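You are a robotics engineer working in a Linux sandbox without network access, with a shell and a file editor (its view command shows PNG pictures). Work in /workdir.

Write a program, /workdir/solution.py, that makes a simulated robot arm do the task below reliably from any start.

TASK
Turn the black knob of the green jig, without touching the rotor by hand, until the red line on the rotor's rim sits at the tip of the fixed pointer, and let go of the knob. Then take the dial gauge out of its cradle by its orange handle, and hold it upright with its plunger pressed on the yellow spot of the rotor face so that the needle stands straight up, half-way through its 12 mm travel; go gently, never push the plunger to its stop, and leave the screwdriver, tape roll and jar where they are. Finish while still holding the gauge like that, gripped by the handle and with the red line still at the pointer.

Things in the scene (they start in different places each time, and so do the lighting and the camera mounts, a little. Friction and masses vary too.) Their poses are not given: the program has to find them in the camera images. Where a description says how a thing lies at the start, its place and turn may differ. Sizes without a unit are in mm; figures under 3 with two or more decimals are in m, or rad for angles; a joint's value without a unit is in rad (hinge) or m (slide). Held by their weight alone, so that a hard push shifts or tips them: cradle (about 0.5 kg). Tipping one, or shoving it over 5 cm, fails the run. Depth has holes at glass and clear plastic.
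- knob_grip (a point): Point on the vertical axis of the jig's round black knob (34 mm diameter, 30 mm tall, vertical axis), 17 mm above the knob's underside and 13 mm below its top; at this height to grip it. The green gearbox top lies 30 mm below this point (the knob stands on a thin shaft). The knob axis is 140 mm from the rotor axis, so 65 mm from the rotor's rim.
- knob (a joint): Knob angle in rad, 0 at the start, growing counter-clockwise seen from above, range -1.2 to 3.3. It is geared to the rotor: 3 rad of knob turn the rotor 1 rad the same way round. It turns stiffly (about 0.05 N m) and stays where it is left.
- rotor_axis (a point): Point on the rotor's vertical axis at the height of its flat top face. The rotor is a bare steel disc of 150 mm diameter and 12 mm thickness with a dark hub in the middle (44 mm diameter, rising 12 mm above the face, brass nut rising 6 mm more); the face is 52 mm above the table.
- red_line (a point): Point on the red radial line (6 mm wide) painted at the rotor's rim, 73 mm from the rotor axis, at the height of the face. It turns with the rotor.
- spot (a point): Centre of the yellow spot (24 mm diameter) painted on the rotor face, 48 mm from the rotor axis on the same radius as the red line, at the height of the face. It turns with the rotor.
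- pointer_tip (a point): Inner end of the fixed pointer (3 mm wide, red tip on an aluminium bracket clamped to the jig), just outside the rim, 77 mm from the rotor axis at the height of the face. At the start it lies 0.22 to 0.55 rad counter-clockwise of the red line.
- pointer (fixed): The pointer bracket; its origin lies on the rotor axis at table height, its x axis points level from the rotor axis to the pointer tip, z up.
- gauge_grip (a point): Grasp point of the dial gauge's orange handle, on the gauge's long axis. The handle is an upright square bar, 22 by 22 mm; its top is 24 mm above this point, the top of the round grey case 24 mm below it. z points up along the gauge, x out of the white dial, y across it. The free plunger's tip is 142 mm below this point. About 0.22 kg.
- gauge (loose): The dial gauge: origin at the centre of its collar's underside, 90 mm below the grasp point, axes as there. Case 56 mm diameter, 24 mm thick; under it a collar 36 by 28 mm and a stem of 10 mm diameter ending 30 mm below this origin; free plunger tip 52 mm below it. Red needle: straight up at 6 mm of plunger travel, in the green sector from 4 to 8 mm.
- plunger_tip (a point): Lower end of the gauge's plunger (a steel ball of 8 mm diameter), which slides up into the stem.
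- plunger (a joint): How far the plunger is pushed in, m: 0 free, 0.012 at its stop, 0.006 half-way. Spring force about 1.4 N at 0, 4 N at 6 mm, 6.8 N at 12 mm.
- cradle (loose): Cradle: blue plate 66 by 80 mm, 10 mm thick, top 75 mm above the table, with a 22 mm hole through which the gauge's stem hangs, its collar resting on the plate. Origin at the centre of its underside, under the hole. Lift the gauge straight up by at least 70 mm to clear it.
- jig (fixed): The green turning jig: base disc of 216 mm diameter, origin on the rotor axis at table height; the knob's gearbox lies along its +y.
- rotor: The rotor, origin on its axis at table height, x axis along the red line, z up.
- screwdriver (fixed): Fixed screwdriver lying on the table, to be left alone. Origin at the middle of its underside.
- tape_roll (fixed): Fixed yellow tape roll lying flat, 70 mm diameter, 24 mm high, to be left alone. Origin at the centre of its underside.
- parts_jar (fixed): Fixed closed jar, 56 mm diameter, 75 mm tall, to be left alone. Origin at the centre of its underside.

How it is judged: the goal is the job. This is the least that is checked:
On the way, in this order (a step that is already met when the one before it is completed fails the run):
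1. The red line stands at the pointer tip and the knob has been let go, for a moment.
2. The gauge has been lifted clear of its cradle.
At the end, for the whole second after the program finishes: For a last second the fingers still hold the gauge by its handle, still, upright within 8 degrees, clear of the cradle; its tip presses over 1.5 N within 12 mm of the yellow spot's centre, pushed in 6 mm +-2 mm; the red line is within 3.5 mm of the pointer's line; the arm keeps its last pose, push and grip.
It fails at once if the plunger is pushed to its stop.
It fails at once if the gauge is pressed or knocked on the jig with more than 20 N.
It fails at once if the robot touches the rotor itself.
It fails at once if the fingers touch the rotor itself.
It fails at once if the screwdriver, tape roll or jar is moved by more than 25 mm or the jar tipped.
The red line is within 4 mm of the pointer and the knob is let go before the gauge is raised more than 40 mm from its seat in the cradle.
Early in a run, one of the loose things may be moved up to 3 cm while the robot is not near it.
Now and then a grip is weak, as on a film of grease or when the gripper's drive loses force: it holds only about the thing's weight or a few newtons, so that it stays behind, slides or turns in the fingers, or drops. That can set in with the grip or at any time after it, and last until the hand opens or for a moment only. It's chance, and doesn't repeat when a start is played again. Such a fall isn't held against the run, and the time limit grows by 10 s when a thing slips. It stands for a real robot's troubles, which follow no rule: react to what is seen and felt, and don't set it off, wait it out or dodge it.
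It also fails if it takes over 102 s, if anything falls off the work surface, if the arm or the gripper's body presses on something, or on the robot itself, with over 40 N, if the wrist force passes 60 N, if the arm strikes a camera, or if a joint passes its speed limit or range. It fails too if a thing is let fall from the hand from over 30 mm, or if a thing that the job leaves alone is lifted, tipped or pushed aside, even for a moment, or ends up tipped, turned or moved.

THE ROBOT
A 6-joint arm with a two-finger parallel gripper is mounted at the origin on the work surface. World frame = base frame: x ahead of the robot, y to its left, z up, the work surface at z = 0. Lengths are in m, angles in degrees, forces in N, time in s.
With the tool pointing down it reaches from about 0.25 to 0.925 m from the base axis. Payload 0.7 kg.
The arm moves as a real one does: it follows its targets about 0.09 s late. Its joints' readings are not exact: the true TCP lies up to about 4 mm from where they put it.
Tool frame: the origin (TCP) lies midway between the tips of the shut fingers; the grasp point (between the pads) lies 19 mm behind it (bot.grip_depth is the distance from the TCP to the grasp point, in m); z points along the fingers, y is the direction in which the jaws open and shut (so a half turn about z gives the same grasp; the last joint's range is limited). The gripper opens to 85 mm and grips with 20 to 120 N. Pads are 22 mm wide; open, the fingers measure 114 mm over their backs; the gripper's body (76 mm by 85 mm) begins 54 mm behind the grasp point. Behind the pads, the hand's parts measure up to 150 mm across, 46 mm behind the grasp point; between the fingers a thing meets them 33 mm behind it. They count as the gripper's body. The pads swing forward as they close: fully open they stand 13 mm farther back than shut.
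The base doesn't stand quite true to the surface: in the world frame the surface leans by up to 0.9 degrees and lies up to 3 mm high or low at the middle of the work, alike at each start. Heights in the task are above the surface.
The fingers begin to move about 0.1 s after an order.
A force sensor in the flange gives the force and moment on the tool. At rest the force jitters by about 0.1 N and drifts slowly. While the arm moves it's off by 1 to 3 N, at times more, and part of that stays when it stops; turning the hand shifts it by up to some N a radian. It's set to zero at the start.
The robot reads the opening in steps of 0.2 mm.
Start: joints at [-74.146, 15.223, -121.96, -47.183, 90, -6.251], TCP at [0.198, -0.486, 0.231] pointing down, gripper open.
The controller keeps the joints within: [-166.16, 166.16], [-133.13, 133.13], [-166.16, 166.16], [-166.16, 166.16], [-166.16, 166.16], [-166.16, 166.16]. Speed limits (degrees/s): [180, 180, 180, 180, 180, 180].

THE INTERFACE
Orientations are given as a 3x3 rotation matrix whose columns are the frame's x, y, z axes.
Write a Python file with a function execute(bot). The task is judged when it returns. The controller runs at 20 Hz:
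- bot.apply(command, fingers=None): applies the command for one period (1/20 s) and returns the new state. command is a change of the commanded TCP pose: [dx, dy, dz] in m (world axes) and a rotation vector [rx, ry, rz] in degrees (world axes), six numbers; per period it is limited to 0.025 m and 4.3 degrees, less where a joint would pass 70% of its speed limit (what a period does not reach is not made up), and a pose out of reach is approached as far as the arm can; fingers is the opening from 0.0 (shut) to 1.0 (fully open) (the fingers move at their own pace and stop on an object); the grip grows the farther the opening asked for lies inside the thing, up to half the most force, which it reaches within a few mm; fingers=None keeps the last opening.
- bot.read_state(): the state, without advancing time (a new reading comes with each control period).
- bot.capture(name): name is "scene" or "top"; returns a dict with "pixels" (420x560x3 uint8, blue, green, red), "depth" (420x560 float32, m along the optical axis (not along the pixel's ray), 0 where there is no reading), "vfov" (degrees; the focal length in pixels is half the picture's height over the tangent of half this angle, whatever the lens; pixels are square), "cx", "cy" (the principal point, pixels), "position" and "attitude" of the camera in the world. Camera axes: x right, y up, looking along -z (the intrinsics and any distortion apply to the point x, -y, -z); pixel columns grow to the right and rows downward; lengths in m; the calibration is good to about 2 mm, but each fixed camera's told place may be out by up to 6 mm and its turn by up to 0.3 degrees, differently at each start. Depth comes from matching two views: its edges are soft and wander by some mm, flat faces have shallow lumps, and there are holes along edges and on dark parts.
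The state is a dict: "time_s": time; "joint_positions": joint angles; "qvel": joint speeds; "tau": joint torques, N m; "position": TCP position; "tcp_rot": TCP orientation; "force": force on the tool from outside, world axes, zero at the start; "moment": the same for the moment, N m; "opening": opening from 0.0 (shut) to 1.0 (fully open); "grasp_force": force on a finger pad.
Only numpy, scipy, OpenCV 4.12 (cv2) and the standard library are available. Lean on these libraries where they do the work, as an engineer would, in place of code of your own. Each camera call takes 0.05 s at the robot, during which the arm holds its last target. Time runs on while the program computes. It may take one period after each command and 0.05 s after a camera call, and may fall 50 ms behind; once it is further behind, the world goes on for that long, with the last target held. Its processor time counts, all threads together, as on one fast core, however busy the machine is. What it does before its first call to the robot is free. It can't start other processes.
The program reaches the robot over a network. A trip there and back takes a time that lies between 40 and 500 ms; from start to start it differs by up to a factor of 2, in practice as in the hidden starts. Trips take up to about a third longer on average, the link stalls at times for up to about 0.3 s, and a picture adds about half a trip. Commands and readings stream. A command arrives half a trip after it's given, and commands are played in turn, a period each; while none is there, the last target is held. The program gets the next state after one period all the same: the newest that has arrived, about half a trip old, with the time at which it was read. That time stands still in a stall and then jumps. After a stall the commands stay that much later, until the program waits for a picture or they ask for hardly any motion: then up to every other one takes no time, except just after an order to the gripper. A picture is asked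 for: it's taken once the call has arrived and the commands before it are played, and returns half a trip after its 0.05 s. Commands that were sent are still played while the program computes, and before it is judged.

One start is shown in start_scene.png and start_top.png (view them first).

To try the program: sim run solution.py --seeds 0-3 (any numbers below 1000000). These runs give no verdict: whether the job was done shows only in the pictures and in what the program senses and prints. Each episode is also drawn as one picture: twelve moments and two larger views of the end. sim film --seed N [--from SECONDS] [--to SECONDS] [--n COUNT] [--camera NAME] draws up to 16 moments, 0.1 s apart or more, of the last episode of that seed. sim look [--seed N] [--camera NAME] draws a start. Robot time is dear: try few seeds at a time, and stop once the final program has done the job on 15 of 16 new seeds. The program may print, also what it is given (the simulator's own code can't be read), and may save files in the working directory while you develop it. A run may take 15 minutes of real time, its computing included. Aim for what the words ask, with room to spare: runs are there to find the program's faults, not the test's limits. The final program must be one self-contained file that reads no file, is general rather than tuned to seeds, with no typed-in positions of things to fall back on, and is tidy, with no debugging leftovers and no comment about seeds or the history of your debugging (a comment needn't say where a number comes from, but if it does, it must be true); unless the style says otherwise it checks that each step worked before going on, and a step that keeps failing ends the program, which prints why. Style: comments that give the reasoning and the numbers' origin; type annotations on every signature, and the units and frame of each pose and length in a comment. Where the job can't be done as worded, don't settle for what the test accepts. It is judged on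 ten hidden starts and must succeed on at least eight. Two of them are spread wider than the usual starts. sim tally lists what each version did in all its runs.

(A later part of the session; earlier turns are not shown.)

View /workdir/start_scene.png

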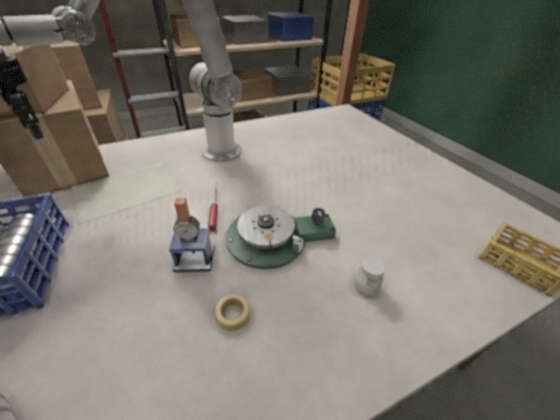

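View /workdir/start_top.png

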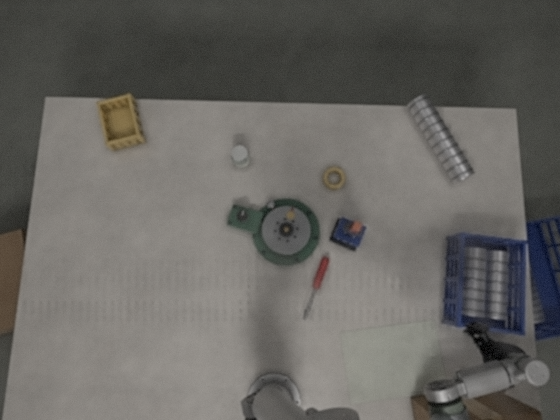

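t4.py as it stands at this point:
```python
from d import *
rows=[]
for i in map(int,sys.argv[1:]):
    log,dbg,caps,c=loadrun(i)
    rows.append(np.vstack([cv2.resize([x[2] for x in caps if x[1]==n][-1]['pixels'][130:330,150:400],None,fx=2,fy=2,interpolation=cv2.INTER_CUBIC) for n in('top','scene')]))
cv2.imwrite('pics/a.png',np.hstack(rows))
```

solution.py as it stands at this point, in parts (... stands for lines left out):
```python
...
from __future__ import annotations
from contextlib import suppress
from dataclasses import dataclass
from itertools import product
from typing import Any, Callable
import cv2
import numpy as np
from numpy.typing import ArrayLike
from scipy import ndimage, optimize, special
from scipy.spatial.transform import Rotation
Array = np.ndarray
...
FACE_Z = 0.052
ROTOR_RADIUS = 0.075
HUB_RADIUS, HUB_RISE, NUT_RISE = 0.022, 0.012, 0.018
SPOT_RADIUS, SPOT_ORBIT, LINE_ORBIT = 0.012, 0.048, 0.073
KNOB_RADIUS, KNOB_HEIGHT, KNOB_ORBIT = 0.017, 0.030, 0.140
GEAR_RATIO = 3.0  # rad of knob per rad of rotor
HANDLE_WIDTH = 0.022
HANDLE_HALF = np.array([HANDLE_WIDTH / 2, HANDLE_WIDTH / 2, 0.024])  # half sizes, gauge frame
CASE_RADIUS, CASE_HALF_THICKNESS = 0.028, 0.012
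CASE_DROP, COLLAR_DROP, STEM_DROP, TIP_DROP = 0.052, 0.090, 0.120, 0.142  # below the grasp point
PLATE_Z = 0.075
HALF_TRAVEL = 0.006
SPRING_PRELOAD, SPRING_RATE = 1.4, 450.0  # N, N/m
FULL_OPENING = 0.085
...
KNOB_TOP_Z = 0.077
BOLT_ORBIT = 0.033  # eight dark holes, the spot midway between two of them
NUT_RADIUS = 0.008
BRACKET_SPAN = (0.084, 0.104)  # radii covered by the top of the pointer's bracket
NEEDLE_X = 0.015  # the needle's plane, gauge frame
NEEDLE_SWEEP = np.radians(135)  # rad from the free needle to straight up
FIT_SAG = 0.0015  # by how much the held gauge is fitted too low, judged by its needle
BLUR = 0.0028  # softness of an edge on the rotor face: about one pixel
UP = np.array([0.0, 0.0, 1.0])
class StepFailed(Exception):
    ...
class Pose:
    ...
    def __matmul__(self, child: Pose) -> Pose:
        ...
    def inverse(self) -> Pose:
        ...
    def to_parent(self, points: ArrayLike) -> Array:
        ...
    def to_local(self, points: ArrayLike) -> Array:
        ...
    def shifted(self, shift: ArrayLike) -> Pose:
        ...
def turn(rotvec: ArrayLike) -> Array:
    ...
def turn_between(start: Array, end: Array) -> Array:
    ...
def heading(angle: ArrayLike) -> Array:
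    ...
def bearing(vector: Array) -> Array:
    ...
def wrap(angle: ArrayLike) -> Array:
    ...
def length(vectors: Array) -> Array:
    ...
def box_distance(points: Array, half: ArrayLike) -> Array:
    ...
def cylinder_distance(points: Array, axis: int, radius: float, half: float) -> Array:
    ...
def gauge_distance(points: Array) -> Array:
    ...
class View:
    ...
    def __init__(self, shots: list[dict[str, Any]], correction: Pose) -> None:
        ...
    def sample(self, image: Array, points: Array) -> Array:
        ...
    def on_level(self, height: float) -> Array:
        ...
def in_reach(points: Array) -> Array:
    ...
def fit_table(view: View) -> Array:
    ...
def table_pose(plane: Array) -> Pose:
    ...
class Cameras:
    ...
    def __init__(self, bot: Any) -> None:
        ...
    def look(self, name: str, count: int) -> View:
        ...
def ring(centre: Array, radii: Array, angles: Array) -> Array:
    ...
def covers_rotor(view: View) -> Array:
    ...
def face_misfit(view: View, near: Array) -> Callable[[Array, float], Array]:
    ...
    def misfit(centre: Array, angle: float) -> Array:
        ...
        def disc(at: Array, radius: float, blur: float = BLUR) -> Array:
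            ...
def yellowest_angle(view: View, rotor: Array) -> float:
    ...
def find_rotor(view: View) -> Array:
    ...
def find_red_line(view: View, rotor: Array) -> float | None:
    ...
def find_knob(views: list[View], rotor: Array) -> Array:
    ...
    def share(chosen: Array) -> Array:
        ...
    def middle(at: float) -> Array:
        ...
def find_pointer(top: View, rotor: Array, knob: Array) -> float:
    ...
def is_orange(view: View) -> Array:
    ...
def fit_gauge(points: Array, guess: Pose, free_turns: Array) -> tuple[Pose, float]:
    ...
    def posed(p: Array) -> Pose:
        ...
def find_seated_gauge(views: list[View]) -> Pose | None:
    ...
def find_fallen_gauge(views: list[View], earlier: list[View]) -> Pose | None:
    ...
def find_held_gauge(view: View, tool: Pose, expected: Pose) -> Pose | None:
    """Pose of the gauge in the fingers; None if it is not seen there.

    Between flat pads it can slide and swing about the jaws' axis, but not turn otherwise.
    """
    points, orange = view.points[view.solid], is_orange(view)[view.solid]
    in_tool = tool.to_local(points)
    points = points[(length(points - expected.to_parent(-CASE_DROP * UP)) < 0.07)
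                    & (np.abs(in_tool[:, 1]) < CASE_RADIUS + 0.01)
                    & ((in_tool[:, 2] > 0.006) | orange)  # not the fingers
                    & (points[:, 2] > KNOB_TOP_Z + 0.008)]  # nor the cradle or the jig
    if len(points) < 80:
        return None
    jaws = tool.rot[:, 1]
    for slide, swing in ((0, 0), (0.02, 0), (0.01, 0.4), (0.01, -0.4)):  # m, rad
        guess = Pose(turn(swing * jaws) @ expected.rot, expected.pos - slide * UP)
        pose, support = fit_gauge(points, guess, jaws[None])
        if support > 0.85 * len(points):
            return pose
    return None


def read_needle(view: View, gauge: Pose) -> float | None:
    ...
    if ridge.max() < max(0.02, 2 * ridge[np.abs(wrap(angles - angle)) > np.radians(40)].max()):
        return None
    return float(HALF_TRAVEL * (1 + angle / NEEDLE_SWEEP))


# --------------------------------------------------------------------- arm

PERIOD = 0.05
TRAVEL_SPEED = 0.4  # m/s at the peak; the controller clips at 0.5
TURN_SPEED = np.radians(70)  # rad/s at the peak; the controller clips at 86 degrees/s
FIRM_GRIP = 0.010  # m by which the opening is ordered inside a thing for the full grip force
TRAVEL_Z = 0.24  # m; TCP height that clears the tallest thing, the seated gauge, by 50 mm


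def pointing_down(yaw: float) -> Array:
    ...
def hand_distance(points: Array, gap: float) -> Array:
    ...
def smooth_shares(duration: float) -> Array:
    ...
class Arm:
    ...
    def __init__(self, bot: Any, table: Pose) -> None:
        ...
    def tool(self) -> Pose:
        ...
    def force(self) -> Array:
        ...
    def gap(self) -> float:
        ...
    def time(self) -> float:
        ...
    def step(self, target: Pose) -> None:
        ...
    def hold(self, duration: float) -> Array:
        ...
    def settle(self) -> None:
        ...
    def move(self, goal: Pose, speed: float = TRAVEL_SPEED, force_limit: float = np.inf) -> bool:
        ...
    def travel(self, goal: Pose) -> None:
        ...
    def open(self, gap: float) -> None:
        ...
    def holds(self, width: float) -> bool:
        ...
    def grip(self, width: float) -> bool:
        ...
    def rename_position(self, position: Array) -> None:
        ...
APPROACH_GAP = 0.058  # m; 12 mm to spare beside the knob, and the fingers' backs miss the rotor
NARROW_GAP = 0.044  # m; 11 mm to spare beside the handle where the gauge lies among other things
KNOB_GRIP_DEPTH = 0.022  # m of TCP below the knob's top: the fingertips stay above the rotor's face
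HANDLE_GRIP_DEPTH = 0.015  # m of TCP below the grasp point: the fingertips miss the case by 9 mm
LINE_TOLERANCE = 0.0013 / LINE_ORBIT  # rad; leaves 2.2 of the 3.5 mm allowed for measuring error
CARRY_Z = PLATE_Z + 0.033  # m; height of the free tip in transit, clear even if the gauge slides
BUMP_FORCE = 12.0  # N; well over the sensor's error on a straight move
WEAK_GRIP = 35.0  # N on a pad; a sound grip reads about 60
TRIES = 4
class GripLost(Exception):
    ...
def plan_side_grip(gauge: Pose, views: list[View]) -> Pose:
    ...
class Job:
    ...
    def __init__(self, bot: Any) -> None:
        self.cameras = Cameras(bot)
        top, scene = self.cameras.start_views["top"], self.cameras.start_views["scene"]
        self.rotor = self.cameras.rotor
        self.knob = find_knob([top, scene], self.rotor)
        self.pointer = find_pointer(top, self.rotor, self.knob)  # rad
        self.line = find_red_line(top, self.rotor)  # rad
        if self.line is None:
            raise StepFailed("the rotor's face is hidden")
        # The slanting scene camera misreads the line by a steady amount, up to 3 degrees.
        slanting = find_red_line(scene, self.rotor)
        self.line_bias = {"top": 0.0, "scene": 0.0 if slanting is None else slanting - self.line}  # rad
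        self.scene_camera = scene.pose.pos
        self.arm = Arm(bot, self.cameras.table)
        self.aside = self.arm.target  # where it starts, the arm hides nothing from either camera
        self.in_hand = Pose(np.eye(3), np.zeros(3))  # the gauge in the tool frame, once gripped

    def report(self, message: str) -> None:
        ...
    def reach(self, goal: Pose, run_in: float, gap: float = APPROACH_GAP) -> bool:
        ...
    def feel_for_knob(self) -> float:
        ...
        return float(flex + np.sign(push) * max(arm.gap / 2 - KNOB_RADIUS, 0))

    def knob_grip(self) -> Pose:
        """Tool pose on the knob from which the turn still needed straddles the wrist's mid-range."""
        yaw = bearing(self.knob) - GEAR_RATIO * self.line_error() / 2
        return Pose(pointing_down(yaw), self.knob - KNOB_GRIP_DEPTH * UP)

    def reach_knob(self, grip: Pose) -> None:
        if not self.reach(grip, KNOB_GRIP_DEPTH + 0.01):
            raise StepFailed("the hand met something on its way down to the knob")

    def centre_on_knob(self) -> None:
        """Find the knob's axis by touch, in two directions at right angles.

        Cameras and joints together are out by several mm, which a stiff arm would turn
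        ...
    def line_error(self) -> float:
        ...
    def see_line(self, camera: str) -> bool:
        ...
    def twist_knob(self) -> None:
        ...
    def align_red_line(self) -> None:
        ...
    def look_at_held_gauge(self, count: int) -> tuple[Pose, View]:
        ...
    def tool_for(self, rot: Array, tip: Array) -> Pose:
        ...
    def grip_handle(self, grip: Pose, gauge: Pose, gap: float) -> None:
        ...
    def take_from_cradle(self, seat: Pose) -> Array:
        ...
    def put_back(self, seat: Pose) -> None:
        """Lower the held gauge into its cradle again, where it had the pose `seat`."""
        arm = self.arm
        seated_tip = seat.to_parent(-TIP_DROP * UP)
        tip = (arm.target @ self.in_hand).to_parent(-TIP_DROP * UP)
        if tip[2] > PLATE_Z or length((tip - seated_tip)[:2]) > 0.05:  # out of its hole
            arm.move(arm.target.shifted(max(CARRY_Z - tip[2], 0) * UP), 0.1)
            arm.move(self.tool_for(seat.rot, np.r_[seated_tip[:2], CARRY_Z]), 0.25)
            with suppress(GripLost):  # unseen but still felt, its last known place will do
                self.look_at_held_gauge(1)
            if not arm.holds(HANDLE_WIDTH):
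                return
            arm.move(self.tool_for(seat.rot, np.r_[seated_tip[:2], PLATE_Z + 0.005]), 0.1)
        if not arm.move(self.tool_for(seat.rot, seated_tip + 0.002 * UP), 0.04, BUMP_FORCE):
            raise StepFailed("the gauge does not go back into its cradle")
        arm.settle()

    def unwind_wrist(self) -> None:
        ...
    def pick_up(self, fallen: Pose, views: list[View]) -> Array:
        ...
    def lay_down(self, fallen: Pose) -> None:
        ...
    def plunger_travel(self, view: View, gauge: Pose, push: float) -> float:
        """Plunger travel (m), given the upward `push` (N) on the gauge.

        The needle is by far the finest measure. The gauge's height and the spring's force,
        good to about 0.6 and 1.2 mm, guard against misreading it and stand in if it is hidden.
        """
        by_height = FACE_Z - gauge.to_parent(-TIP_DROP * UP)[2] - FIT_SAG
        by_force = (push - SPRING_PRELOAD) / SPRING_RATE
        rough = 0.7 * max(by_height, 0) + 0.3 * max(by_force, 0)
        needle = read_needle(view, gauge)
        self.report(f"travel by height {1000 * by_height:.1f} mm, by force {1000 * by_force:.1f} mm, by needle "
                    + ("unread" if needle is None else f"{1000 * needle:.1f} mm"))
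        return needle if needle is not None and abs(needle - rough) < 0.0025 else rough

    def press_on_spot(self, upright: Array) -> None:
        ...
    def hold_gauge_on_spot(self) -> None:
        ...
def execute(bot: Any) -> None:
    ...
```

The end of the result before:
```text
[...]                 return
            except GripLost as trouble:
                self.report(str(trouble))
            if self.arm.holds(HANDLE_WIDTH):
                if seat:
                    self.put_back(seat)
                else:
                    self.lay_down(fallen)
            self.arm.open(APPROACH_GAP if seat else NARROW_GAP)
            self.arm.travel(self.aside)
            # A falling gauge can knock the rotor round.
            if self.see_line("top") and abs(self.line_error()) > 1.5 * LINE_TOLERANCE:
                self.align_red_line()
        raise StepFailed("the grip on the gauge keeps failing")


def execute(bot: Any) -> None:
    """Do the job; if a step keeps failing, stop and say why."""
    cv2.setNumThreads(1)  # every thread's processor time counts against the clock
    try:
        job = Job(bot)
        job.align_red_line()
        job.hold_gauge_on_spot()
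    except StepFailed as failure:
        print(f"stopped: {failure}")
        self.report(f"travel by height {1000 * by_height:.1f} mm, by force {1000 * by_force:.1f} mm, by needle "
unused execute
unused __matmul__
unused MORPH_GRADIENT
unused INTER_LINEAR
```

```bash
cd /workdir; python3 - <<'E'
def rep(s,a,b):
    assert s.count(a)==1,a
    return s.replace(a,b)
s=open('solution.py').read()
s=rep(s,'''        if not arm.move(self.tool_for(seat.rot, seated_tip + 0.002 * UP), 0.04, BUMP_FORCE):
            raise StepFailed("the gauge does not go back into its cradle")
''','''        nearly = np.clip(tip[2] - seated_tip[2], 0.002, 0.012)  # m above the seat
        if not arm.move(self.tool_for(seat.rot, seated_tip + nearly * UP), 0.04, BUMP_FORCE):
            raise StepFailed("the gauge does not go back into its cradle")
        # It may have slid on since it was seen and land early, so creep the rest of the way.
        arm.move(self.tool_for(seat.rot, seated_tip + 0.002 * UP), 0.01, BUMP_FORCE / 2)
''')
s=rep(s,"((0, 0), (0.02, 0), (0.01, 0.4)","((0, 0), (0.02, 0), (0.035, 0), (0.01, 0.4)")
s=rep(s,'''{1000 * by_force:.1f} mm, by needle "
                    + ("unread" if needle is None else f"{1000 * needle:.1f} mm"))''','''{1000 * by_force:.1f} mm, "
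                    + ("needle unread" if needle is None else f"by needle {1000 * needle:.1f} mm"))''')
s=rep(s,"PERIOD = 0.05\n","PERIOD = 0.05  # s\n")
s=rep(s,'''    def reach_knob(self, grip: Pose) -> None:
''','''    def reach_knob(self, grip: Pose) -> None:
        """Bring the open hand down around the knob, to the tool pose `grip`."""
''')
s=rep(s,"self.rotor = self.cameras.rotor\n","self.rotor = self.cameras.rotor  # m, table frame: centre of the face\n")
s=rep(s,"self.knob = find_knob([top, scene], self.rotor)\n","self.knob = find_knob([top, scene], self.rotor)  # m, table frame: centre of its top\n")
s=rep(s,"self.scene_camera = scene.pose.pos\n","self.scene_camera = scene.pose.pos  # m, table frame\n")
open('solution.py','w').write(s)
E
sim run solution.py --seeds 1000-1007 > f1.txt; grep -v "lifted clear" f1.txt | sed 's/(forces smoothed.*limit)//'
```

```text
seed 1000: ran (56.17 s, 0.45 s of it while the program computed)
  peaks : {'wrist_N': 14.46, 'joint_speed': 0.38}
  printed:
      2.3 s  red line 50.3 degrees short of the pointer
     14.2 s  knob felt 6.4 mm from where it was seen
     25.1 s  red line +0.4 mm from the pointer
     32.5 s  the gauge slid 25 mm and swung 1 degrees as it was lifted
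     52.6 s  travel by height 3.1 mm, by force 3.8 mm, by needle 2.4 mm
     54.1 s  travel by height 6.7 mm, by force 6.8 mm, by needle 6.0 mm
     54.8 s  travel by height 6.8 mm, by force 6.7 mm, by needle 6.0 mm
     54.8 s  done: tip 1.4 mm from the spot's centre, gauge leaning 0.9 degrees
seed 1001: ran (57.84 s, 0.4 s of it while the program computed)
  peaks : {'wrist_N': 15.73, 'joint_speed': 0.38}
  printed:
      2.3 s  red line 37.4 degrees short of the pointer
     14.0 s  knob felt 6.0 mm from where it was seen
     23.8 s  red line -0.4 mm from the pointer
     32.1 s  the gauge slid 14 mm and swung 1 degrees as it was lifted
     54.3 s  travel by height 3.0 mm, by force 3.3 mm, by needle 2.5 mm
     55.7 s  travel by height 6.1 mm, by force 7.4 mm, by needle 6.1 mm
     56.4 s  travel by height 6.2 mm, by force 7.9 mm, by needle 6.0 mm
     56.4 s  done: tip 0.4 mm from the spot's centre, gauge leaning 0.2 degrees
seed 1002: ran (44.97 s, 0.33 s of it while the program computed)
  peaks : {'wrist_N': 10.77, 'joint_speed': 0.41}
  printed:
      2.5 s  red line 39.0 degrees short of the pointer
     14.4 s  knob felt 4.0 mm from where it was seen
     24.0 s  red line -0.3 mm from the pointer
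     40.2 s  travel by height 1.7 mm, by force 0.3 mm, by needle 1.3 mm
     41.8 s  travel by height 5.4 mm, by force 3.7 mm, by needle 5.3 mm
     42.8 s  travel by height 5.7 mm, by force 5.2 mm, by needle 5.9 mm
     43.6 s  travel by height 6.1 mm, by force 5.2 mm, by needle 5.9 mm
     43.6 s  done: tip 1.0 mm from the spot's centre, gauge leaning 0.6 degrees
seed 1003: ran (45.09 s, 0.36 s of it while the program computed)
  peaks : {'wrist_N': 15.74, 'joint_speed': 0.41}
  printed:
      2.2 s  red line 48.2 degrees short of the pointer
     15.0 s  knob felt 3.8 mm from where it was seen
     25.3 s  red line +0.2 mm from the pointer
     41.6 s  travel by height 1.7 mm, by force 4.4 mm, by needle 2.2 mm
     43.1 s  travel by height 5.8 mm, by force 6.6 mm, by needle 6.0 mm
     43.7 s  travel by height 5.9 mm, by force 6.7 mm, by needle 6.1 mm
     43.7 s  done: tip 0.5 mm from the spot's centre, gauge leaning 0.1 degrees
seed 1004: ran (46.06 s, 0.35 s of it while the program computed)
  peaks : {'wrist_N': 21.37, 'joint_speed': 0.39}
  printed:
      2.6 s  red line 46.3 degrees short of the pointer
     14.9 s  knob felt 4.6 mm from where it was seen
     25.4 s  red line +0.1 mm from the pointer
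     42.3 s  travel by height 1.7 mm, by force 3.1 mm, by needle 2.0 mm
     43.9 s  travel by height 6.6 mm, by force 6.3 mm, by needle 6.0 mm
     44.6 s  travel by height 6.9 mm, by force 7.5 mm, by needle 5.9 mm
     44.6 s  done: tip 0.3 mm from the spot's centre, gauge leaning 0.2 degrees
seed 1005: ran (47.15 s, 0.33 s of it while the program computed)
  peaks : {'wrist_N': 20.87, 'joint_speed': 0.43}
  printed:
      2.8 s  red line 45.6 degrees short of the pointer
     14.5 s  knob felt 7.4 mm from where it was seen
     25.0 s  red line -0.3 mm from the pointer
     42.0 s  travel by height 1.7 mm, by force 0.8 mm, by needle 0.8 mm
     43.6 s  travel by height 5.4 mm, by force 6.6 mm, by needle 4.7 mm
     45.0 s  travel by height 6.3 mm, by force 6.7 mm, by needle 5.8 mm
     45.7 s  travel by height 6.2 mm, by force 6.6 mm, by needle 5.8 mm
     45.7 s  done: tip 2.0 mm from the spot's centre, gauge leaning 0.4 degrees
seed 1006: ran (45.93 s, 0.32 s of it while the program computed)
  peaks : {'wrist_N': 22.48, 'joint_speed': 0.38}
  printed:
      2.7 s  red line 42.3 degrees short of the pointer
     15.0 s  knob felt 2.9 mm from where it was seen
     24.9 s  red line -0.1 mm from the pointer
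     42.1 s  travel by height 2.6 mm, by force 2.3 mm, by needle 2.2 mm
     43.7 s  travel by height 5.7 mm, by force 6.6 mm, by needle 6.0 mm
     44.5 s  travel by height 6.0 mm, by force 6.7 mm, by needle 5.9 mm
     44.5 s  done: tip 0.8 mm from the spot's centre, gauge leaning 0.3 degrees
seed 1007: ran (47.18 s, 0.32 s of it while the program computed)
  peaks : {'wrist_N': 19.96, 'joint_speed': 0.38}
  printed:
      2.4 s  red line 39.2 degrees short of the pointer
     16.0 s  knob felt 5.4 mm from where it was seen
     26.5 s  red line +0.3 mm from the pointer
     43.5 s  travel by height 1.4 mm, by force 1.9 mm, needle unread
     45.1 s  travel by height 6.2 mm, by force 5.8 mm, by needle 5.6 mm
     45.8 s  travel by height 6.2 mm, by force 6.1 mm, by needle 5.5 mm
     45.8 s  done: tip 1.1 mm from the spot's centre, gauge leaning 0.3 degrees
seed 1000 drawn, picture: /workdir/pics/film_50_1000.png
seed 1001 drawn, picture: /workdir/pics/film_50_1001.png
seed 1002 drawn, picture: /workdir/pics/film_50_1002.png
seed 1003 drawn, picture: /workdir/pics/film_50_1003.png
seed 1004 drawn, picture: /workdir/pics/film_50_1004.png
seed 1005 drawn, picture: /workdir/pics/film_50_1005.png
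seed 1006 drawn, picture: /workdir/pics/film_50_1006.png
seed 1007 drawn, picture: /workdir/pics/film_50_1007.png
8 run
```

```bash
cd /workdir; sim run solution.py --seeds 1008-1015 > f2.txt; grep -v "lifted clear\|drawn" f2.txt | sed 's/(forces smoothed.*limit)//'; python3 - <<'E'
import re,cv2,numpy as np
f=re.findall(r'picture: (\S+)',open('f1.txt').read()+open('f2.txt').read()); T=[]
for n in f:
    im=cv2.resize(cv2.imread(n)[770:1050,720:1070],None,fx=1.45,fy=1.45,interpolation=cv2.INTER_CUBIC); cv2.putText(im,n[-8:-4],(5,20),0,.6,(0,255,255),2); T.append(im)
cv2.imwrite('pics/a.png',np.vstack([np.hstack(T[i:i+4]) for i in range(0,16,4)]))
E
sim tally
```

View /workdir/pics/a.png

```text
seed 1008: ran (44.5 s, 0.38 s of it while the program computed)
  peaks : {'wrist_N': 16.31, 'joint_speed': 0.38}
  printed:
      2.9 s  red line 37.7 degrees short of the pointer
     14.7 s  knob felt 7.1 mm from where it was seen
     23.3 s  red line +0.3 mm from the pointer
     40.8 s  travel by height 2.1 mm, by force 3.8 mm, by needle 2.8 mm
     42.3 s  travel by height 6.0 mm, by force 6.7 mm, by needle 6.1 mm
     43.1 s  travel by height 5.5 mm, by force 6.6 mm, by needle 6.1 mm
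     43.1 s  done: tip 1.0 mm from the spot's centre, gauge leaning 0.5 degrees
seed 1009: ran (48.44 s, 0.34 s of it while the program computed)
  peaks : {'wrist_N': 18.68, 'joint_speed': 0.38}
  printed:
      2.9 s  red line 45.1 degrees short of the pointer
     15.6 s  knob felt 4.0 mm from where it was seen
     26.4 s  red line +0.9 mm from the pointer
     44.7 s  travel by height 2.0 mm, by force 4.3 mm, by needle 2.7 mm
     46.2 s  travel by height 5.6 mm, by force 8.3 mm, by needle 5.9 mm
     47.0 s  travel by height 5.7 mm, by force 8.4 mm, by needle 5.9 mm
     47.0 s  done: tip 1.8 mm from the spot's centre, gauge leaning 0.9 degrees
seed 1010: ran (45.07 s, 0.33 s of it while the program computed)
  peaks : {'wrist_N': 14.18, 'joint_speed': 0.41}
  printed:
      2.2 s  red line 46.3 degrees short of the pointer
     14.3 s  knob felt 2.9 mm from where it was seen
     24.6 s  red line -0.1 mm from the pointer
     41.6 s  travel by height 2.8 mm, by force 2.3 mm, by needle 2.6 mm
     43.0 s  travel by height 6.8 mm, by force 5.1 mm, by needle 5.6 mm
     43.7 s  travel by height 5.8 mm, by force 5.5 mm, by needle 5.9 mm
     43.7 s  done: tip 1.2 mm from the spot's centre, gauge leaning 0.2 degrees
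seed 1011: ran (44.13 s, 0.26 s of it while the program computed)
  peaks : {'wrist_N': 14.72, 'joint_speed': 0.38}
  printed:
      2.2 s  red line 55.3 degrees short of the pointer
     14.2 s  knob felt 6.3 mm from where it was seen
     24.2 s  red line +0.5 mm from the pointer
     40.7 s  travel by height 3.1 mm, by force 2.2 mm, by needle 2.7 mm
     42.1 s  travel by height 6.2 mm, by force 7.1 mm, by needle 5.7 mm
     42.7 s  travel by height 6.4 mm, by force 6.9 mm, by needle 5.7 mm
     42.7 s  done: tip 1.8 mm from the spot's centre, gauge leaning 0.9 degrees
seed 1012: ran (44.95 s, 0.28 s of it while the program computed)
  peaks : {'wrist_N': 13.63, 'joint_speed': 0.38}
  printed:
      2.4 s  red line 39.5 degrees short of the pointer
     14.1 s  knob felt 4.0 mm from where it was seen
     23.9 s  red line +0.3 mm from the pointer
     41.4 s  travel by height 2.6 mm, by force 2.2 mm, by needle 2.8 mm
     42.9 s  travel by height 5.9 mm, by force 4.8 mm, by needle 6.0 mm
     43.6 s  travel by height 5.4 mm, by force 4.6 mm, by needle 6.1 mm
     43.6 s  done: tip 0.6 mm from the spot's centre, gauge leaning 0.1 degrees
seed 1013: ran (43.6 s, 0.29 s of it while the program computed)
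  peaks : {'wrist_N': 17.38, 'joint_speed': 0.38}
  printed:
      2.1 s  red line 47.7 degrees short of the pointer
     13.7 s  knob felt 4.8 mm from where it was seen
     23.8 s  red line +0.2 mm from the pointer
     40.2 s  travel by height 3.0 mm, by force 4.0 mm, by needle 2.9 mm
     41.6 s  travel by height 5.6 mm, by force 5.5 mm, by needle 5.8 mm
     42.2 s  travel by height 5.7 mm, by force 5.6 mm, by needle 5.7 mm
     42.2 s  done: tip 0.8 mm from the spot's centre, gauge leaning 0.3 degrees
seed 1014: ran (48.37 s, 0.33 s of it while the program computed)
  peaks : {'wrist_N': 16.63, 'joint_speed': 0.38}
  printed:
      2.8 s  red line 47.2 degrees short of the pointer
     15.8 s  knob felt 5.0 mm from where it was seen
     26.8 s  red line +0.4 mm from the pointer
     44.7 s  travel by height 3.1 mm, by force 4.8 mm, by needle 3.0 mm
     46.2 s  travel by height 6.3 mm, by force 7.1 mm, by needle 6.2 mm
     47.0 s  travel by height 6.0 mm, by force 6.9 mm, by needle 6.2 mm
     47.0 s  done: tip 1.4 mm from the spot's centre, gauge leaning 0.8 degrees
seed 1015: ran (47.99 s, 0.33 s of it while the program computed)
  peaks : {'wrist_N': 16.65, 'joint_speed': 0.38}
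  printed:
      3.3 s  red line 48.9 degrees short of the pointer
     15.9 s  knob felt 1.1 mm from where it was seen
     26.5 s  red line -0.5 mm from the pointer
     44.1 s  travel by height 2.3 mm, by force 0.8 mm, by needle 2.8 mm
     45.7 s  travel by height 5.6 mm, by force 4.3 mm, by needle 5.9 mm
     46.5 s  travel by height 5.4 mm, by force 4.0 mm, by needle 5.9 mm
     46.5 s  done: tip 1.7 mm from the spot's centre, gauge leaning 0.4 degrees
8 run
version 1, grab.py: 18 runs, on seeds 0-17; peak wrist force 0 N, highest fall 0 mm
version 2, dev.py: 1 runs, on seeds 2; peak wrist force 39 N, highest fall 0 mm
version 3, dev.py: 3 runs, on seeds 0,3,12; peak wrist force 28 N, highest fall 0 mm
version 4, dev.py: 8 runs, on seeds 4-11; peak wrist force 19 N, highest fall 0 mm
version 5, dev.py: 4 runs, on seeds 20-23; peak wrist force 17 N, highest fall 79 mm
version 6, dev.py: 4 runs, on seeds 21,23-25; peak wrist force 18 N, highest fall 83 mm
version 7, dev.py: 3 runs, on seeds 23-24,26; peak wrist force 24 N, highest fall 86 mm
version 8, dev.py: 1 runs, on seeds 27; peak wrist force 21 N, highest fall 0 mm
version 9, solution.py as it stands: 16 runs, on seeds 1000-1015; peak wrist force 22 N, highest fall 0 mm
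```

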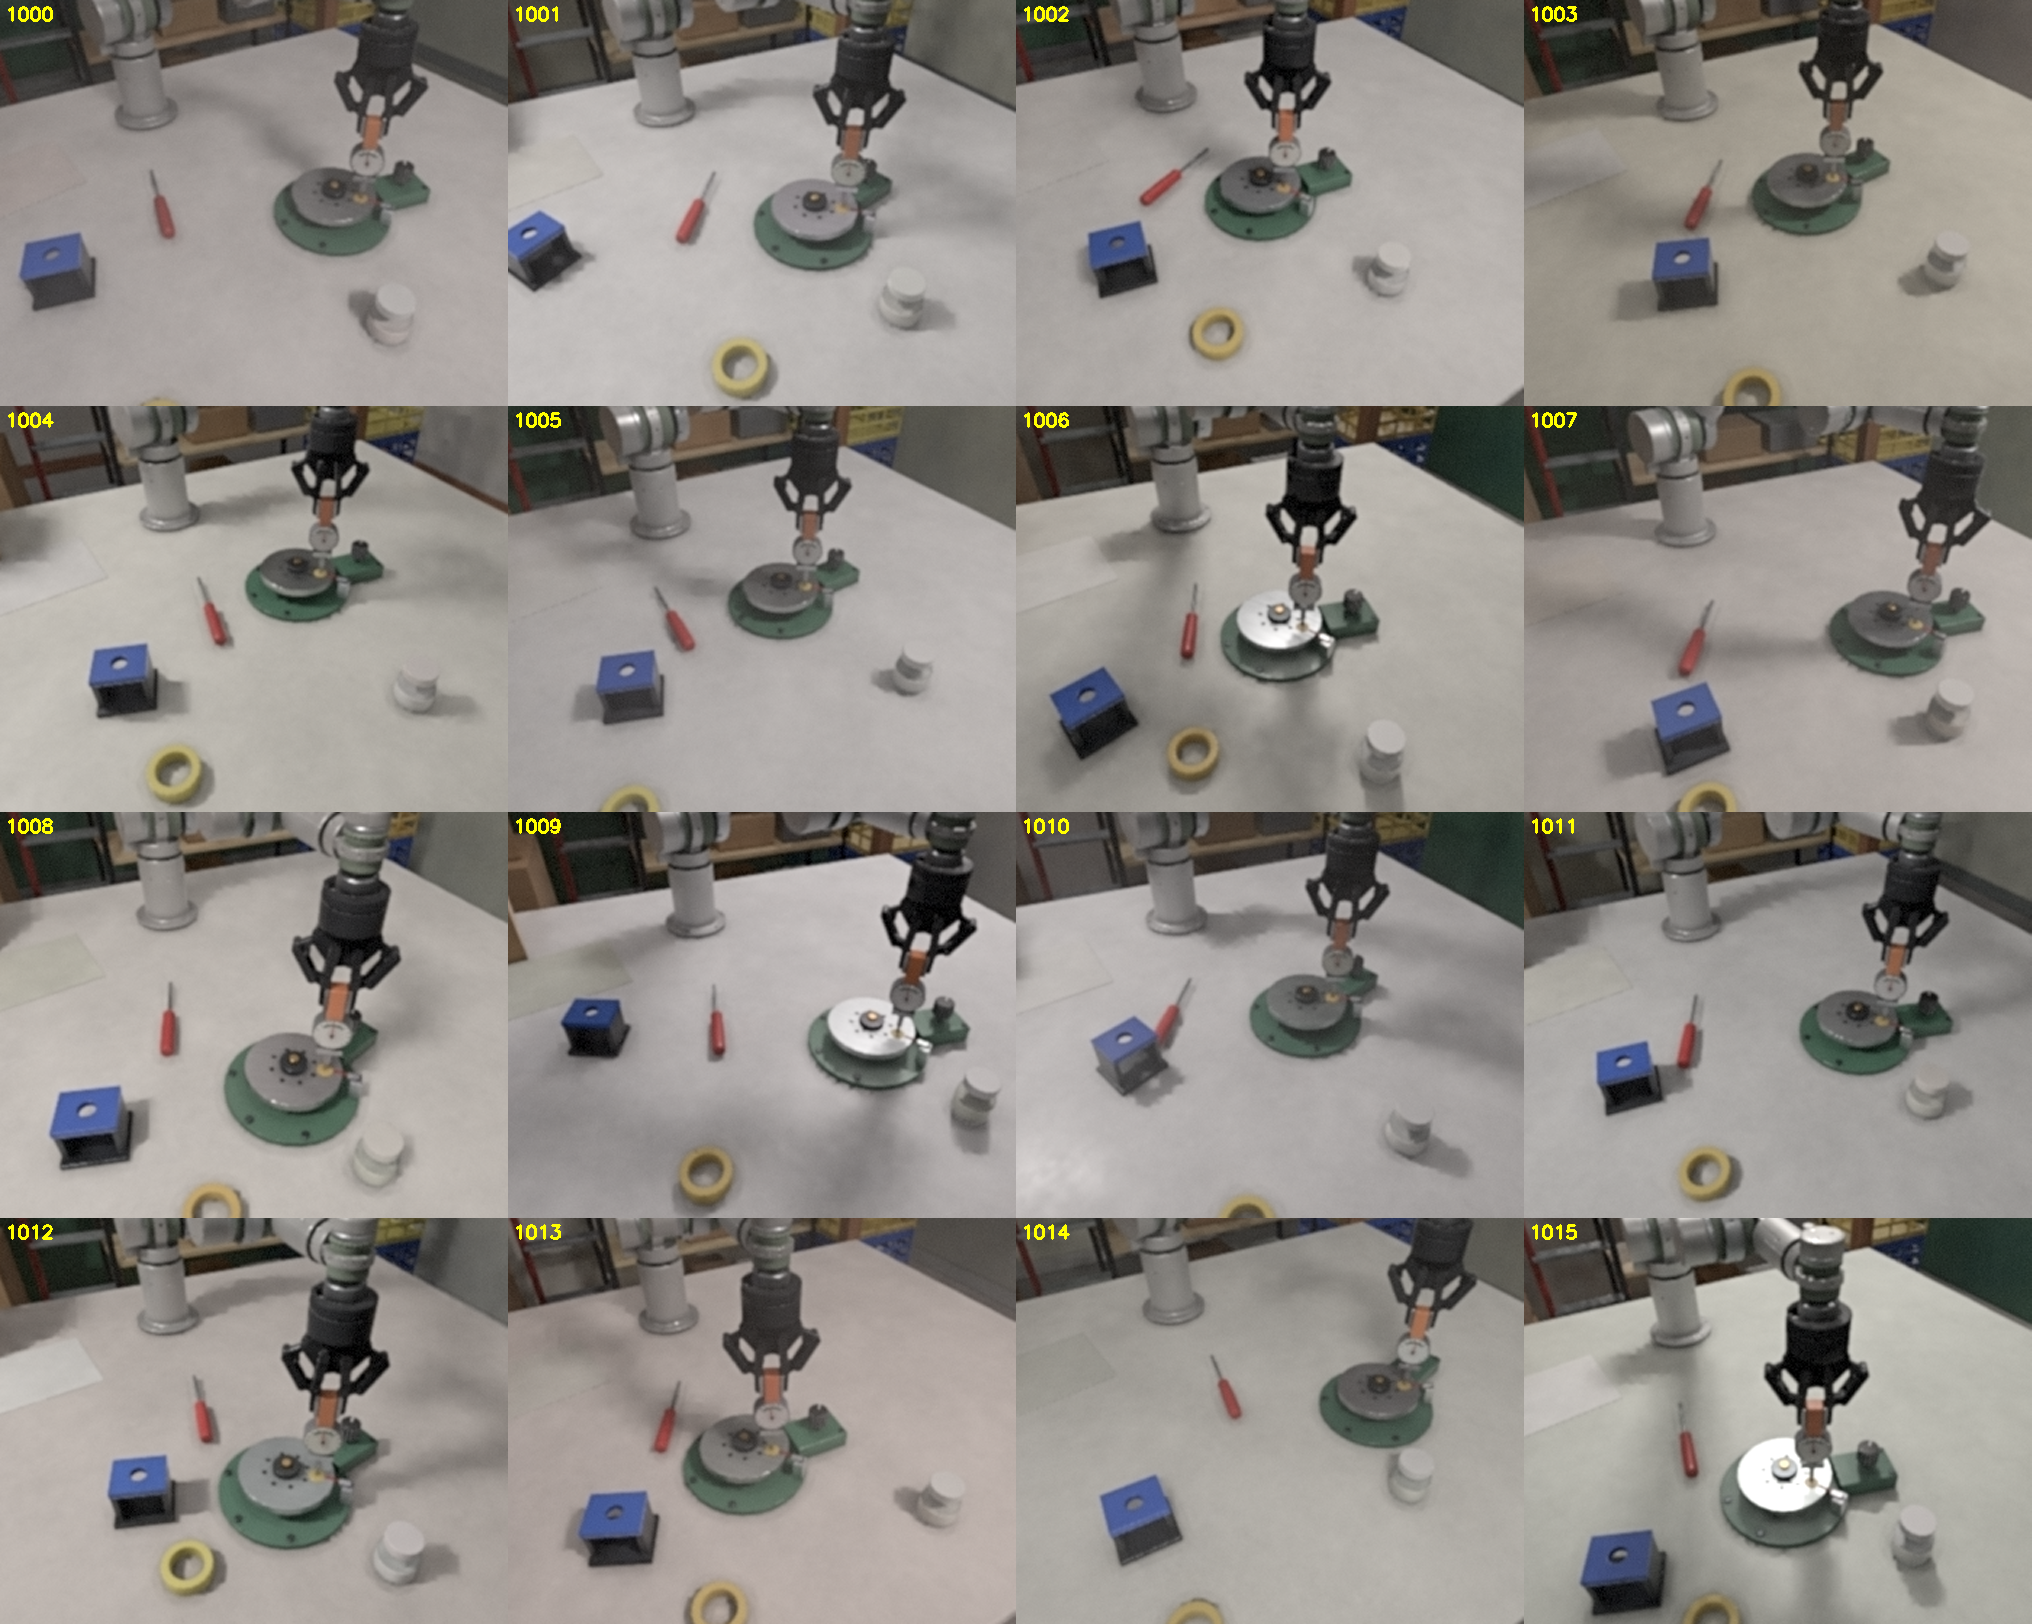

